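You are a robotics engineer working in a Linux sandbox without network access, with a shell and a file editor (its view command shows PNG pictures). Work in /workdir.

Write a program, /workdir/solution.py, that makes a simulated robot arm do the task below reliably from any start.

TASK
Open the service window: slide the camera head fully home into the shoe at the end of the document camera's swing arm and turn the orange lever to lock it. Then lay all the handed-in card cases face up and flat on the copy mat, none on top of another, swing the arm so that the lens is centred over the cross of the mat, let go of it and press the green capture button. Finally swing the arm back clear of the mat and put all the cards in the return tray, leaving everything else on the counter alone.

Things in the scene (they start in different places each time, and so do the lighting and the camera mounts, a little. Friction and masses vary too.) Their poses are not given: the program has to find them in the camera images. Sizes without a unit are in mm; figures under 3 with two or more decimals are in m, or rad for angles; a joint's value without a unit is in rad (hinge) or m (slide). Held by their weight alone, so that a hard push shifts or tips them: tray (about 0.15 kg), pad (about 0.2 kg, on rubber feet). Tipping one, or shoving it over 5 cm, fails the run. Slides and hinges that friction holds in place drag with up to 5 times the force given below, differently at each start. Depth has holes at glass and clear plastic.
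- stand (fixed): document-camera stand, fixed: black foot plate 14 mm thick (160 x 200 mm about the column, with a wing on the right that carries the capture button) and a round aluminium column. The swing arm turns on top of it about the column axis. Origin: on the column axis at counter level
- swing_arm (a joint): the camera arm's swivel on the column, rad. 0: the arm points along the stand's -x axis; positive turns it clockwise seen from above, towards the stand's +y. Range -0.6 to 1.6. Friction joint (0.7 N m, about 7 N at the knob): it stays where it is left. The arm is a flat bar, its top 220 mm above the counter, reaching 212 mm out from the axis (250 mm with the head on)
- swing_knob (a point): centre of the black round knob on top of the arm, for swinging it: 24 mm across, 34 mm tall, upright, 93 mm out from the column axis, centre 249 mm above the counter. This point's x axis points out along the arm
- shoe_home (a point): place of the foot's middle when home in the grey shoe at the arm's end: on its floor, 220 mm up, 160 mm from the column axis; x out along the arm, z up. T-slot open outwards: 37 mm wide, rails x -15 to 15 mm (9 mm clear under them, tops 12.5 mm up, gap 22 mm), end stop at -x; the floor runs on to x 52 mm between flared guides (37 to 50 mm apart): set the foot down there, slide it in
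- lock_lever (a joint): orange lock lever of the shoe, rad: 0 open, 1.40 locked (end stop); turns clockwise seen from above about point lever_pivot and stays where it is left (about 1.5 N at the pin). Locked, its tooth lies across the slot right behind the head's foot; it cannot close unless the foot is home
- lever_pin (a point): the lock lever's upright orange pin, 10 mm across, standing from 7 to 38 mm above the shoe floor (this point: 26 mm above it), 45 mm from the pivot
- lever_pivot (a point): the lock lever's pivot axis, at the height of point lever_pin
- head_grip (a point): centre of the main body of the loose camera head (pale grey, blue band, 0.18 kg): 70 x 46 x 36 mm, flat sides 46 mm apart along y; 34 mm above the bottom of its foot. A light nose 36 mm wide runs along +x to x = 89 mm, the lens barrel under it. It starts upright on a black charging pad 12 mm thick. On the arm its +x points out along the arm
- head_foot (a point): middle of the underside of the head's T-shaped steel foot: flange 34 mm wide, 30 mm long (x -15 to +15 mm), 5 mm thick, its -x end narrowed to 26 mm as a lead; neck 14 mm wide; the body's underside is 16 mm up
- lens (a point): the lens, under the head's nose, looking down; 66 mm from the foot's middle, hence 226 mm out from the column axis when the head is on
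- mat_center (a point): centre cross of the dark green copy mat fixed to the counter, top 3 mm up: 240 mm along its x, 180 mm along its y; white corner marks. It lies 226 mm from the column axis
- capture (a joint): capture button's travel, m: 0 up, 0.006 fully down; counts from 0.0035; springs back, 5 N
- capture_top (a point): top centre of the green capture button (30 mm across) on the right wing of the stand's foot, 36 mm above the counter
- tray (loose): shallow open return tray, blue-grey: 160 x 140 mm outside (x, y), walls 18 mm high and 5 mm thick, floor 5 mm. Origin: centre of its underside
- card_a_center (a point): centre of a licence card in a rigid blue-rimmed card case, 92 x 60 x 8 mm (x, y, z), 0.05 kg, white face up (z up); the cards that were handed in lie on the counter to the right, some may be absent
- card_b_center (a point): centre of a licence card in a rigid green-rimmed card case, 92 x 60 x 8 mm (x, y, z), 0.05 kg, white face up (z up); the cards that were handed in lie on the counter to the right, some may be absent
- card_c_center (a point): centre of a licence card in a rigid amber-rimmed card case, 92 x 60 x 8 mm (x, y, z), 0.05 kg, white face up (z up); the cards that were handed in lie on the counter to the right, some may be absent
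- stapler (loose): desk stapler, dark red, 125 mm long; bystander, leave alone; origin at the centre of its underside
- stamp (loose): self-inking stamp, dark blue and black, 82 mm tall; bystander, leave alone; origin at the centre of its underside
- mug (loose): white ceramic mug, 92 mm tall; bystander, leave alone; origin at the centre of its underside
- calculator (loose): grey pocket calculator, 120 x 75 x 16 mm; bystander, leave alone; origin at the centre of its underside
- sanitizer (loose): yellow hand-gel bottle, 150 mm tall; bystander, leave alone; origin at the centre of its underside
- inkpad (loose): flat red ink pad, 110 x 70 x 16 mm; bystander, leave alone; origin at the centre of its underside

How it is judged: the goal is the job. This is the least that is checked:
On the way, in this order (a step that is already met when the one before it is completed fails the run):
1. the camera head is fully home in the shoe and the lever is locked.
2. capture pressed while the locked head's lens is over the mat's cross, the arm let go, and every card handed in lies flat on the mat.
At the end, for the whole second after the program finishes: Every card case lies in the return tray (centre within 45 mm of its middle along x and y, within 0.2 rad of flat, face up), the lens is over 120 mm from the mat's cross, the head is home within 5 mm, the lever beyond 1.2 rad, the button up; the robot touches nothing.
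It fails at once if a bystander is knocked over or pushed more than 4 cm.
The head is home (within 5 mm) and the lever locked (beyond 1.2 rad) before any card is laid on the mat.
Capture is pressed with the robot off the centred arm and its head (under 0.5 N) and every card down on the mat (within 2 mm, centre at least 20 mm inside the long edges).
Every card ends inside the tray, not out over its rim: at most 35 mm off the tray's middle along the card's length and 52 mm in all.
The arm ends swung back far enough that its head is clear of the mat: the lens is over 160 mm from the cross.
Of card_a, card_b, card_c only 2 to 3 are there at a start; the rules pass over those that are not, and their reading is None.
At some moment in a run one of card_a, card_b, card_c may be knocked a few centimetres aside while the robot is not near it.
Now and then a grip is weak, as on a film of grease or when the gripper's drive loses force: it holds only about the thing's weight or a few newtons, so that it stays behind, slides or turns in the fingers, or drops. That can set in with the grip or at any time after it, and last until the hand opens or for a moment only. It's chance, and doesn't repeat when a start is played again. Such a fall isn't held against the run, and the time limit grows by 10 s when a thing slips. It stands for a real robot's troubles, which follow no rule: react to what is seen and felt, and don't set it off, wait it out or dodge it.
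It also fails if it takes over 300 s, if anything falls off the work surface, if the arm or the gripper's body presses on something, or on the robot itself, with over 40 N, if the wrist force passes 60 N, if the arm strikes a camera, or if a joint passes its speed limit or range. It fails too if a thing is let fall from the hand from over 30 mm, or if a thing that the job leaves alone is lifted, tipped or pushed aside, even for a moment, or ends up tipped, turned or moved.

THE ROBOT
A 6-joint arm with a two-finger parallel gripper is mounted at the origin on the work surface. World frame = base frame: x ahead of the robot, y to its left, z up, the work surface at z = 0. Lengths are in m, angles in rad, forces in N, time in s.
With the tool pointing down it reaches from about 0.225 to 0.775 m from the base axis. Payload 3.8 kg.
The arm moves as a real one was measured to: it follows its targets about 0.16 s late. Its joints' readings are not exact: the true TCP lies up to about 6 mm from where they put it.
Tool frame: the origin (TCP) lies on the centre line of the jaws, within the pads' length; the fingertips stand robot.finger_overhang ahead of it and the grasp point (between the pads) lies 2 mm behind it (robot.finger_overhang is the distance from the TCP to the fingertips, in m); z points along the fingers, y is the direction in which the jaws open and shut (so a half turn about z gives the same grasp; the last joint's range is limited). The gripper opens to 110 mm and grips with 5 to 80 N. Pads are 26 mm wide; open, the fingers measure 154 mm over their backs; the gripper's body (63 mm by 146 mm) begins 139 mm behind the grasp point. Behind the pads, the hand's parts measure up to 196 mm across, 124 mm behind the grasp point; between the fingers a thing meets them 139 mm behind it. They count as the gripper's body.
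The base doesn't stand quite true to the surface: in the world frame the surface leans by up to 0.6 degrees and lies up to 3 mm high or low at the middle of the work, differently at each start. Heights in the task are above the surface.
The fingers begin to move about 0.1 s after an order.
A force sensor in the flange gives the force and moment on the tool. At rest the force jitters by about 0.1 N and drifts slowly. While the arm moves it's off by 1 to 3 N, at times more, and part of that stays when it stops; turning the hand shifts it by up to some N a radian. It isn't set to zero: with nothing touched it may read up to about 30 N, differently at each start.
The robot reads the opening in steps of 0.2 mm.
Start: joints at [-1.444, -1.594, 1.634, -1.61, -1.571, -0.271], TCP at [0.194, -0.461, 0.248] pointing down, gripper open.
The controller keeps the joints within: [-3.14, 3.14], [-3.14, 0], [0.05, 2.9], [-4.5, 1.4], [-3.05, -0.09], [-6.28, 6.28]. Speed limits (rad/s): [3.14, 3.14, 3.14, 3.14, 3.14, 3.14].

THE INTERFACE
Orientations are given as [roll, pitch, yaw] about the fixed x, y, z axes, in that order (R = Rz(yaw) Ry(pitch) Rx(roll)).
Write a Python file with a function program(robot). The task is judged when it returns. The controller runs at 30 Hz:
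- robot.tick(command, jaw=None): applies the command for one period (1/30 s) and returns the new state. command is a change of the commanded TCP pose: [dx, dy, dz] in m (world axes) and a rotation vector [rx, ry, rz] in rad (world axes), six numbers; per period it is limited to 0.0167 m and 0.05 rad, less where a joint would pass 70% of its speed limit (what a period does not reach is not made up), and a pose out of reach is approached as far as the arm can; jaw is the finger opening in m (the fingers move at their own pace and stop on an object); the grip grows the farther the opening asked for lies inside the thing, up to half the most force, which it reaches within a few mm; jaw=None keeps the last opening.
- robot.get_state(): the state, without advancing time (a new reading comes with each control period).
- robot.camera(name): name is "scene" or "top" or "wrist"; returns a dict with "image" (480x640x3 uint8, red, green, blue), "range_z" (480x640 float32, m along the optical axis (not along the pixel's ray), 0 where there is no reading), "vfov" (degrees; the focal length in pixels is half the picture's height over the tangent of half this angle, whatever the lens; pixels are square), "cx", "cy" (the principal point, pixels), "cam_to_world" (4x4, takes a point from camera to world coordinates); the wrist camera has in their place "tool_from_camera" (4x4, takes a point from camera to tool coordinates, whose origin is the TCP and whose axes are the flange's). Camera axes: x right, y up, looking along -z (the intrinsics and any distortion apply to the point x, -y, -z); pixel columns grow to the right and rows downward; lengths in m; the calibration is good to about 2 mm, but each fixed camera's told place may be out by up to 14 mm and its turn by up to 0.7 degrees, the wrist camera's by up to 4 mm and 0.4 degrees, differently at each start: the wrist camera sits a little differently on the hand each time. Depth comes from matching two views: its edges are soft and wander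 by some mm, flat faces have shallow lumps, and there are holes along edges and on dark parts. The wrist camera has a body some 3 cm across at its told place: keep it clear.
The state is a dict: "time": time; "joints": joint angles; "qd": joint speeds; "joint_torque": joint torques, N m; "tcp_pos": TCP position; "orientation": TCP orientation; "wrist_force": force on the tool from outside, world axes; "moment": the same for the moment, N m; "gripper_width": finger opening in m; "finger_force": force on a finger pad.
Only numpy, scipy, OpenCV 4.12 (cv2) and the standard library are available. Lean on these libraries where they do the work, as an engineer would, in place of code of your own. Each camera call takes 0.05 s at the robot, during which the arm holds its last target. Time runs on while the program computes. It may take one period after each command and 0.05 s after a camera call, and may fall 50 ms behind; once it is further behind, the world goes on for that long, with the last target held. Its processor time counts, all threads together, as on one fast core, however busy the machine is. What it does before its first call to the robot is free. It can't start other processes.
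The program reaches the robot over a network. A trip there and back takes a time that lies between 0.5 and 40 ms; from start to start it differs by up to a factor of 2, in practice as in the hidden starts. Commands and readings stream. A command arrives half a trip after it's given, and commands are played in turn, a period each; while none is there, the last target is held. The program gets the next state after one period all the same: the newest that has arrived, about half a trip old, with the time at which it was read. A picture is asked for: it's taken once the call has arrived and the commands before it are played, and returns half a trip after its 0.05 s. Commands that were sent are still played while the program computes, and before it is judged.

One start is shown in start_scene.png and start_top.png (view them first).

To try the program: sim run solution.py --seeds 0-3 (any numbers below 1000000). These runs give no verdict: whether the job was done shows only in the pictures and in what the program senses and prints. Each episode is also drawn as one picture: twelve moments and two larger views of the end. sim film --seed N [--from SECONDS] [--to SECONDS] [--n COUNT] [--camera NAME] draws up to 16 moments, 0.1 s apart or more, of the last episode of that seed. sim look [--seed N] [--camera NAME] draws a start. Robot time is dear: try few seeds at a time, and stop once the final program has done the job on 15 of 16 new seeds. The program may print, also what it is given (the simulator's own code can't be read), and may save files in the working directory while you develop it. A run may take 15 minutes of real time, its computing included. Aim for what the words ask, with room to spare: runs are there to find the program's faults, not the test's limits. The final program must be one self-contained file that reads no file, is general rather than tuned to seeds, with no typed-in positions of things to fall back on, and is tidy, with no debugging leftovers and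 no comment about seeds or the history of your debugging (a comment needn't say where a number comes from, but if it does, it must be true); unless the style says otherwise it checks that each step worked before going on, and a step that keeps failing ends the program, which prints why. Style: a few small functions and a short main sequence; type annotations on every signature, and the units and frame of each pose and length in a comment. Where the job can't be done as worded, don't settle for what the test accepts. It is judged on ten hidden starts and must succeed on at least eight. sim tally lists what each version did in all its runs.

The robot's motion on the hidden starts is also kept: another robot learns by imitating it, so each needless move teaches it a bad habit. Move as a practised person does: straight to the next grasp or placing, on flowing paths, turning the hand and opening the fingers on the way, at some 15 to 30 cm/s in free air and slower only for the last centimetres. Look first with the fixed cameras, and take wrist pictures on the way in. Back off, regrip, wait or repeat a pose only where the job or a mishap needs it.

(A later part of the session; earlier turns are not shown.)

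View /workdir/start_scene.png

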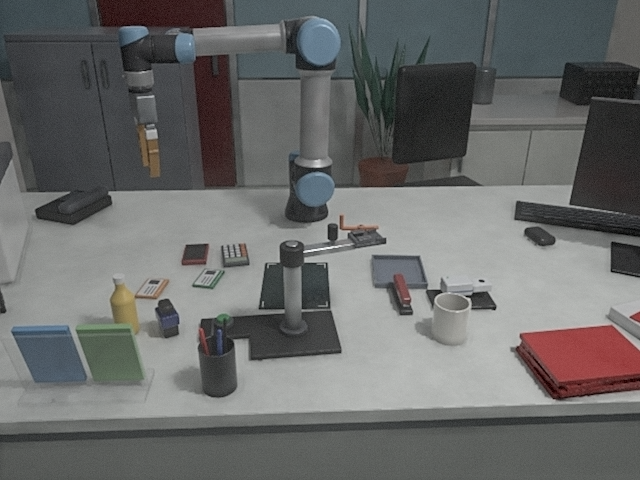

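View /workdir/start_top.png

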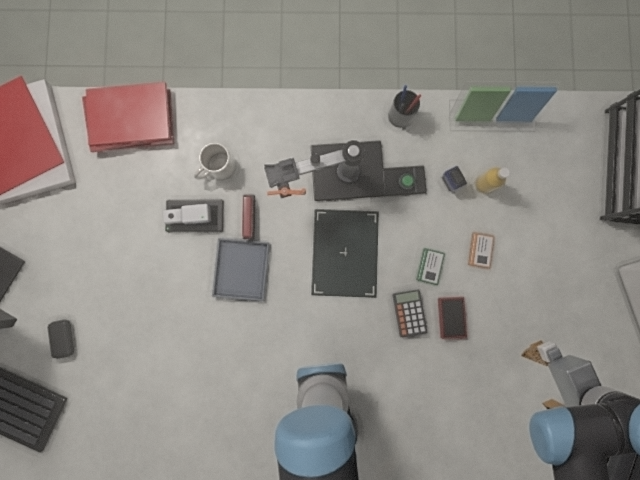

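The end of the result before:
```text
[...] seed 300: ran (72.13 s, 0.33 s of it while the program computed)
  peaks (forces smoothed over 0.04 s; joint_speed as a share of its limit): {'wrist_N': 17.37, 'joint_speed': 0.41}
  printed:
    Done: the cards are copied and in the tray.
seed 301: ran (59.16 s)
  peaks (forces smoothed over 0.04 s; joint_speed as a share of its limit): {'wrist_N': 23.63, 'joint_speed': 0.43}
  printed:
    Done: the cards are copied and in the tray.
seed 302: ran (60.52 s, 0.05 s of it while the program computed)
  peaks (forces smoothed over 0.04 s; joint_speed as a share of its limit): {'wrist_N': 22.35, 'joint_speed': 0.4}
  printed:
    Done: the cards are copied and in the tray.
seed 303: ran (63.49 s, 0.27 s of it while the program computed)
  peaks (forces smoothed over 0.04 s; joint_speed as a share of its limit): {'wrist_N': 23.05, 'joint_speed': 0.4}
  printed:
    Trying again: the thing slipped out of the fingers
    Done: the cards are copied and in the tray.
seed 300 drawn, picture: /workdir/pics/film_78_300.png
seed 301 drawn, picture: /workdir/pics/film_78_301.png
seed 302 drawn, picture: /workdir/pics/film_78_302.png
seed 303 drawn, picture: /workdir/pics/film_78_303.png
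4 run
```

```bash
cd /workdir && cat > chk.py <<'E'
import sys,cv2,numpy as np,subprocess
# args: film name and run length; shows the wrist view from the press to the parked arm, and the end
rows=[]
for a in sys.argv[1:]:
    f,T=a.split(':');seed=f.split('_')[-1];T=float(T)
    out=subprocess.run(f'sim film --seed {seed} --from {T-28:.1f} --to {T-15:.1f} --n 8 --camera wrist',shell=True,capture_output=True,text=True).stdout
    p=cv2.imread(out.split()[-1]);im=cv2.imread(f'pics/{f}.png')[675:1125]
    rows.append(np.hstack([cv2.resize(p,(1200,450)),im]))
cv2.imwrite('pics/a.png',cv2.resize(np.vstack(rows),None,fx=.8,fy=.8,interpolation=cv2.INTER_AREA))
E
python3 chk.py film_78_300:68 film_78_301:61 film_78_302:62 film_78_303:65; sim run solution.py --seeds 304-307
```

View /workdir/pics/a.png

```text
seed 304: ran (59.77 s, 0.25 s of it while the program computed)
  peaks (forces smoothed over 0.04 s; joint_speed as a share of its limit): {'wrist_N': 20.22, 'joint_speed': 0.42}
  printed:
    Done: the cards are copied and in the tray.
seed 305: ran (74.85 s, 0.16 s of it while the program computed)
  peaks (forces smoothed over 0.04 s; joint_speed as a share of its limit): {'wrist_N': 16.57, 'joint_speed': 0.41}
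  printed:
    Trying again: the thing slipped out of the fingers
    Done: the cards are copied and in the tray.
seed 306: ran (70.51 s, 0.33 s of it while the program computed)
  peaks (forces smoothed over 0.04 s; joint_speed as a share of its limit): {'wrist_N': 20.55, 'joint_speed': 0.41}
  printed:
    Done: the cards are copied and in the tray.
seed 307: ran (60.04 s, 0.25 s of it while the program computed)
  peaks (forces smoothed over 0.04 s; joint_speed as a share of its limit): {'wrist_N': 27.42, 'joint_speed': 0.41}
  printed:
    Done: the cards are copied and in the tray.
seed 304 drawn, picture: /workdir/pics/film_82_304.png
seed 305 drawn, picture: /workdir/pics/film_82_305.png
seed 306 drawn, picture: /workdir/pics/film_82_306.png
seed 307 drawn, picture: /workdir/pics/film_82_307.png
4 run
```

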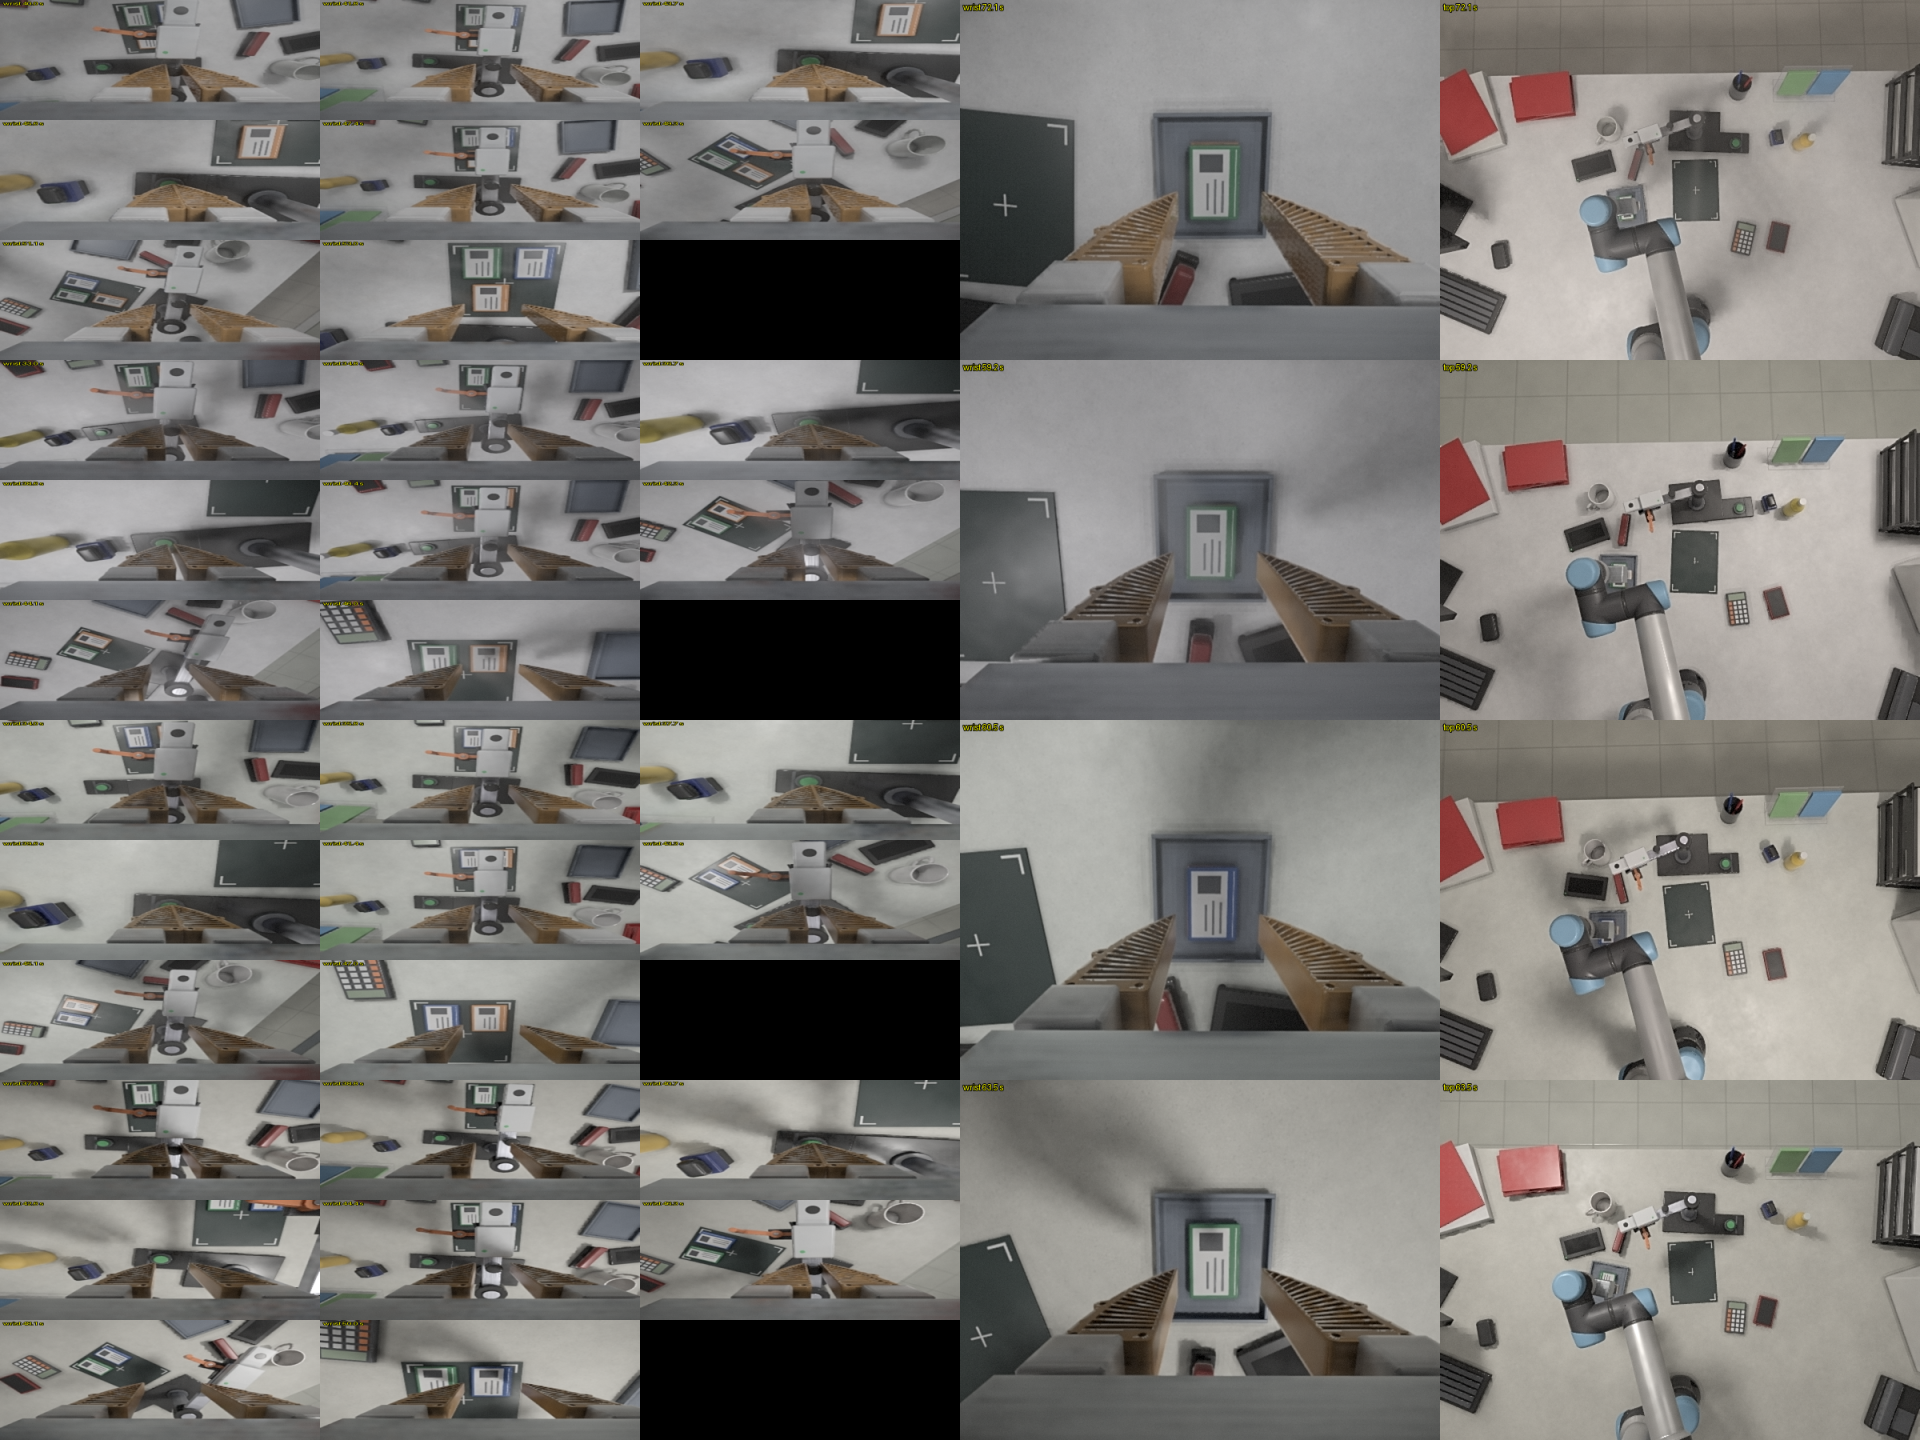

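```bash
cd /workdir && sed -i 's/--n 8/--n 6/' chk.py; python3 chk.py film_82_304:61 film_82_305:70 film_82_306:67 film_82_307:61; sim run solution.py --seeds 308-311
```

View /workdir/pics/a.png

```text
seed 308: ran (60.34 s, 0.26 s of it while the program computed)
  peaks (forces smoothed over 0.04 s; joint_speed as a share of its limit): {'wrist_N': 23.35, 'joint_speed': 0.41}
  printed:
    Done: the cards are copied and in the tray.
seed 309: ran (93.49 s, 0.53 s of it while the program computed)
  peaks (forces smoothed over 0.04 s; joint_speed as a share of its limit): {'wrist_N': 17.65, 'joint_speed': 0.41}
  printed:
    Done: the cards are copied and in the tray.
seed 310: ran (71.71 s, 0.16 s of it while the program computed)
  peaks (forces smoothed over 0.04 s; joint_speed as a share of its limit): {'wrist_N': 21.44, 'joint_speed': 0.4}
  printed:
    Done: the cards are copied and in the tray.
seed 311: ran (92.42 s, 0.53 s of it while the program computed)
  peaks (forces smoothed over 0.04 s; joint_speed as a share of its limit): {'wrist_N': 23.47, 'joint_speed': 0.45}
  printed:
    Done: the cards are copied and in the tray.
seed 308 drawn, picture: /workdir/pics/film_86_308.png
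seed 309 drawn, picture: /workdir/pics/film_86_309.png
seed 310 drawn, picture: /workdir/pics/film_86_310.png
seed 311 drawn, picture: /workdir/pics/film_86_311.png
4 run
```

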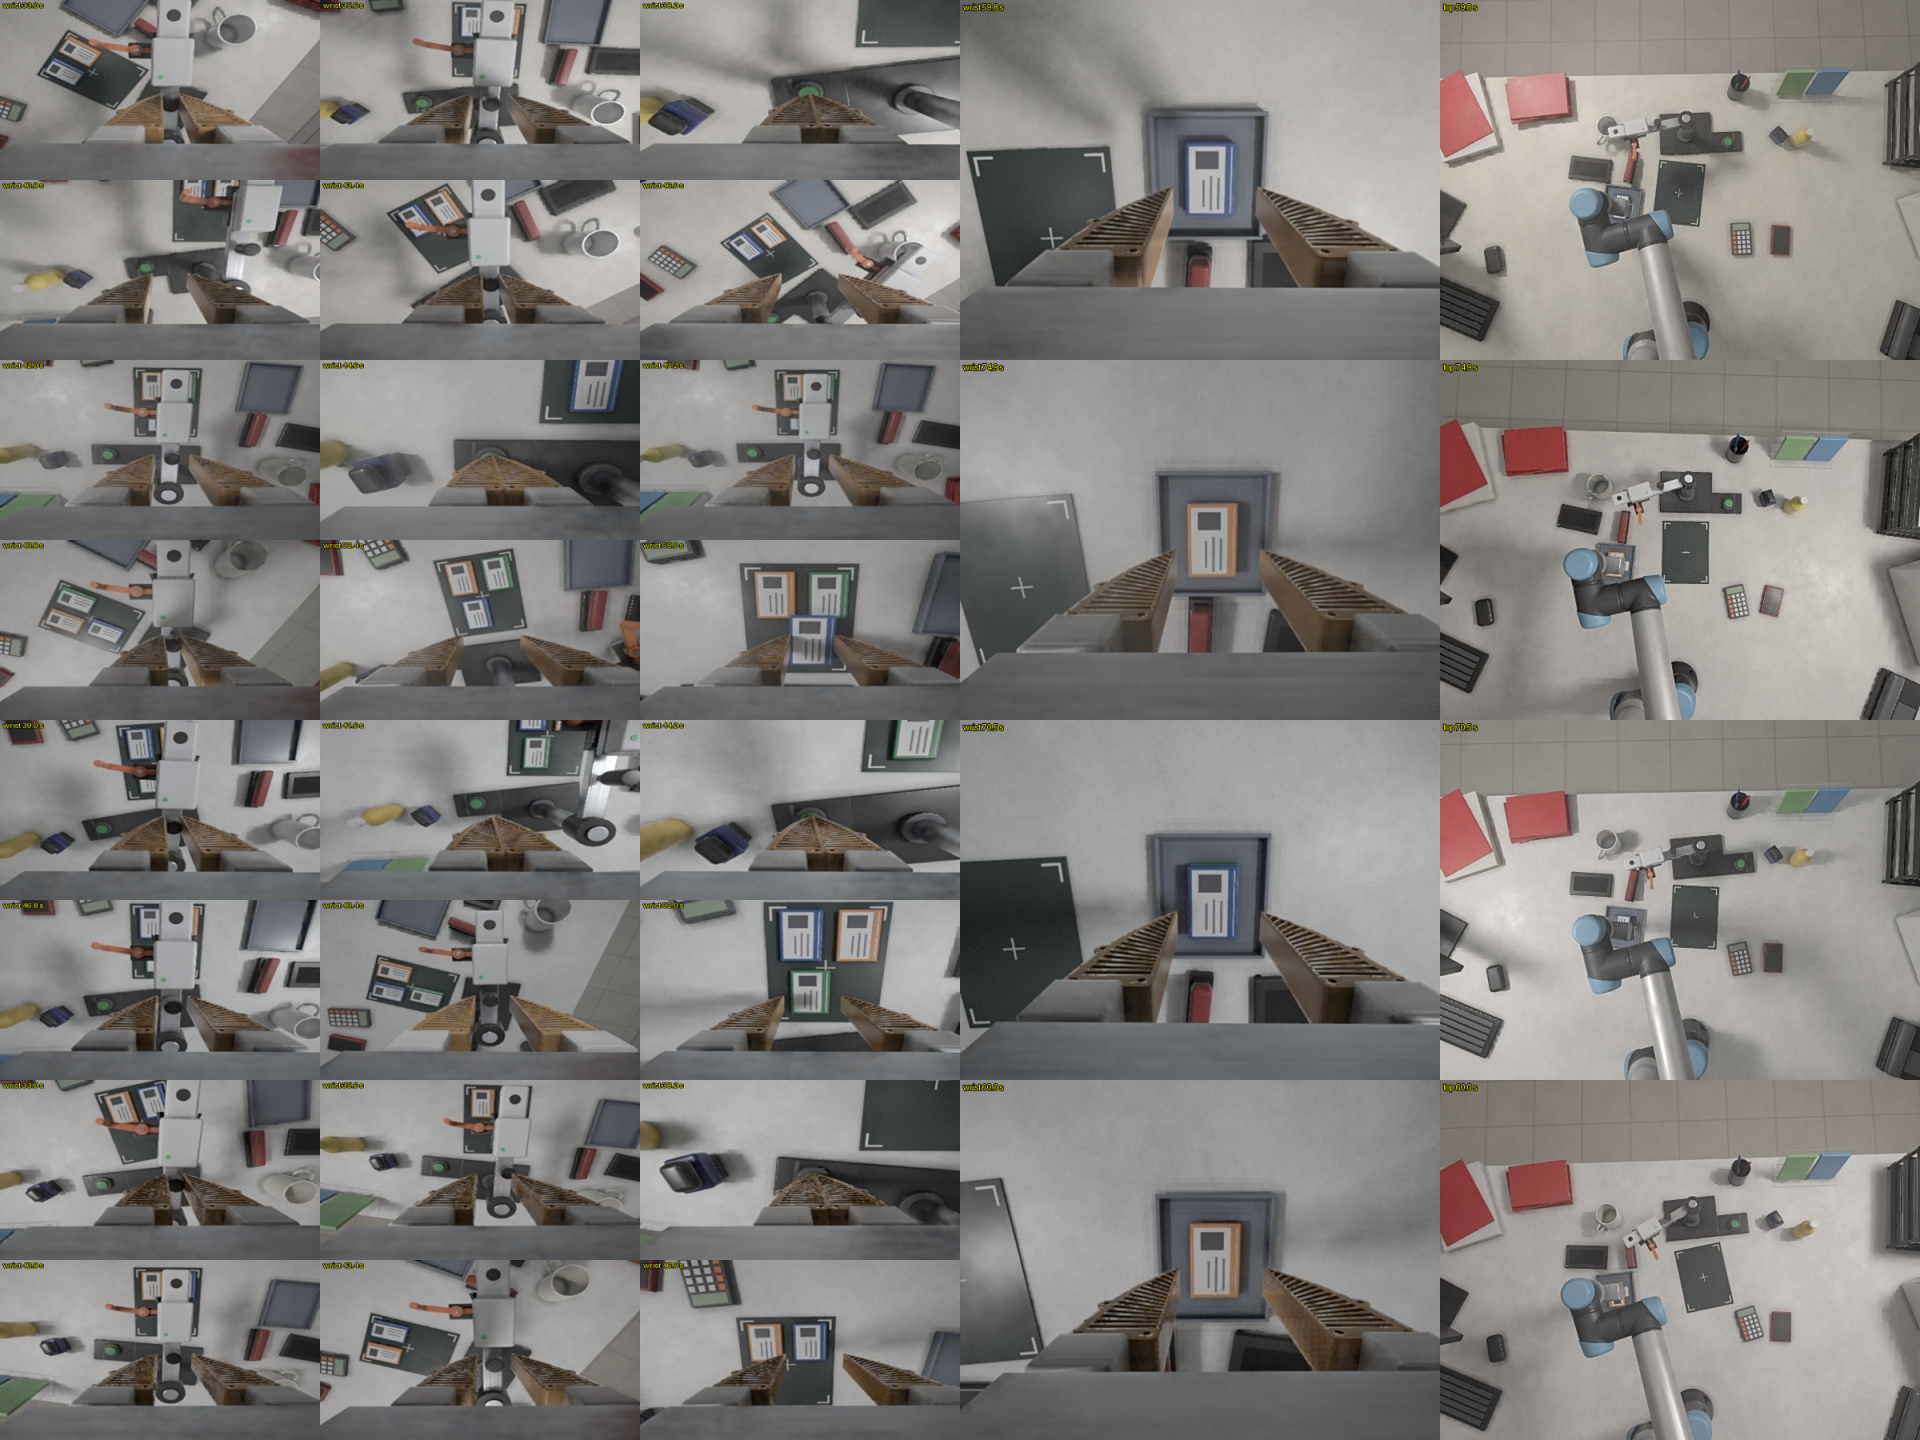

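```bash
cd /workdir && python3 chk.py film_86_308:61 film_86_309:89 film_86_310:68 film_86_311:88; for s in 309 311; do sim film --seed $s --from 36 --to 58.5 --n 16 --camera wrist; cp pics/$(ls -t pics | head -1) pics/k$s.png; done; python3 -c "
import cv2,numpy as np
cv2.imwrite('pics/b.png',np.hstack([cv2.imread('pics/k309.png'),cv2.imread('pics/k311.png')]))"
```

View /workdir/pics/a.png

View /workdir/pics/b.png

```text
picture: /workdir/pics/part_20_309.png
picture: /workdir/pics/part_21_311.png
```

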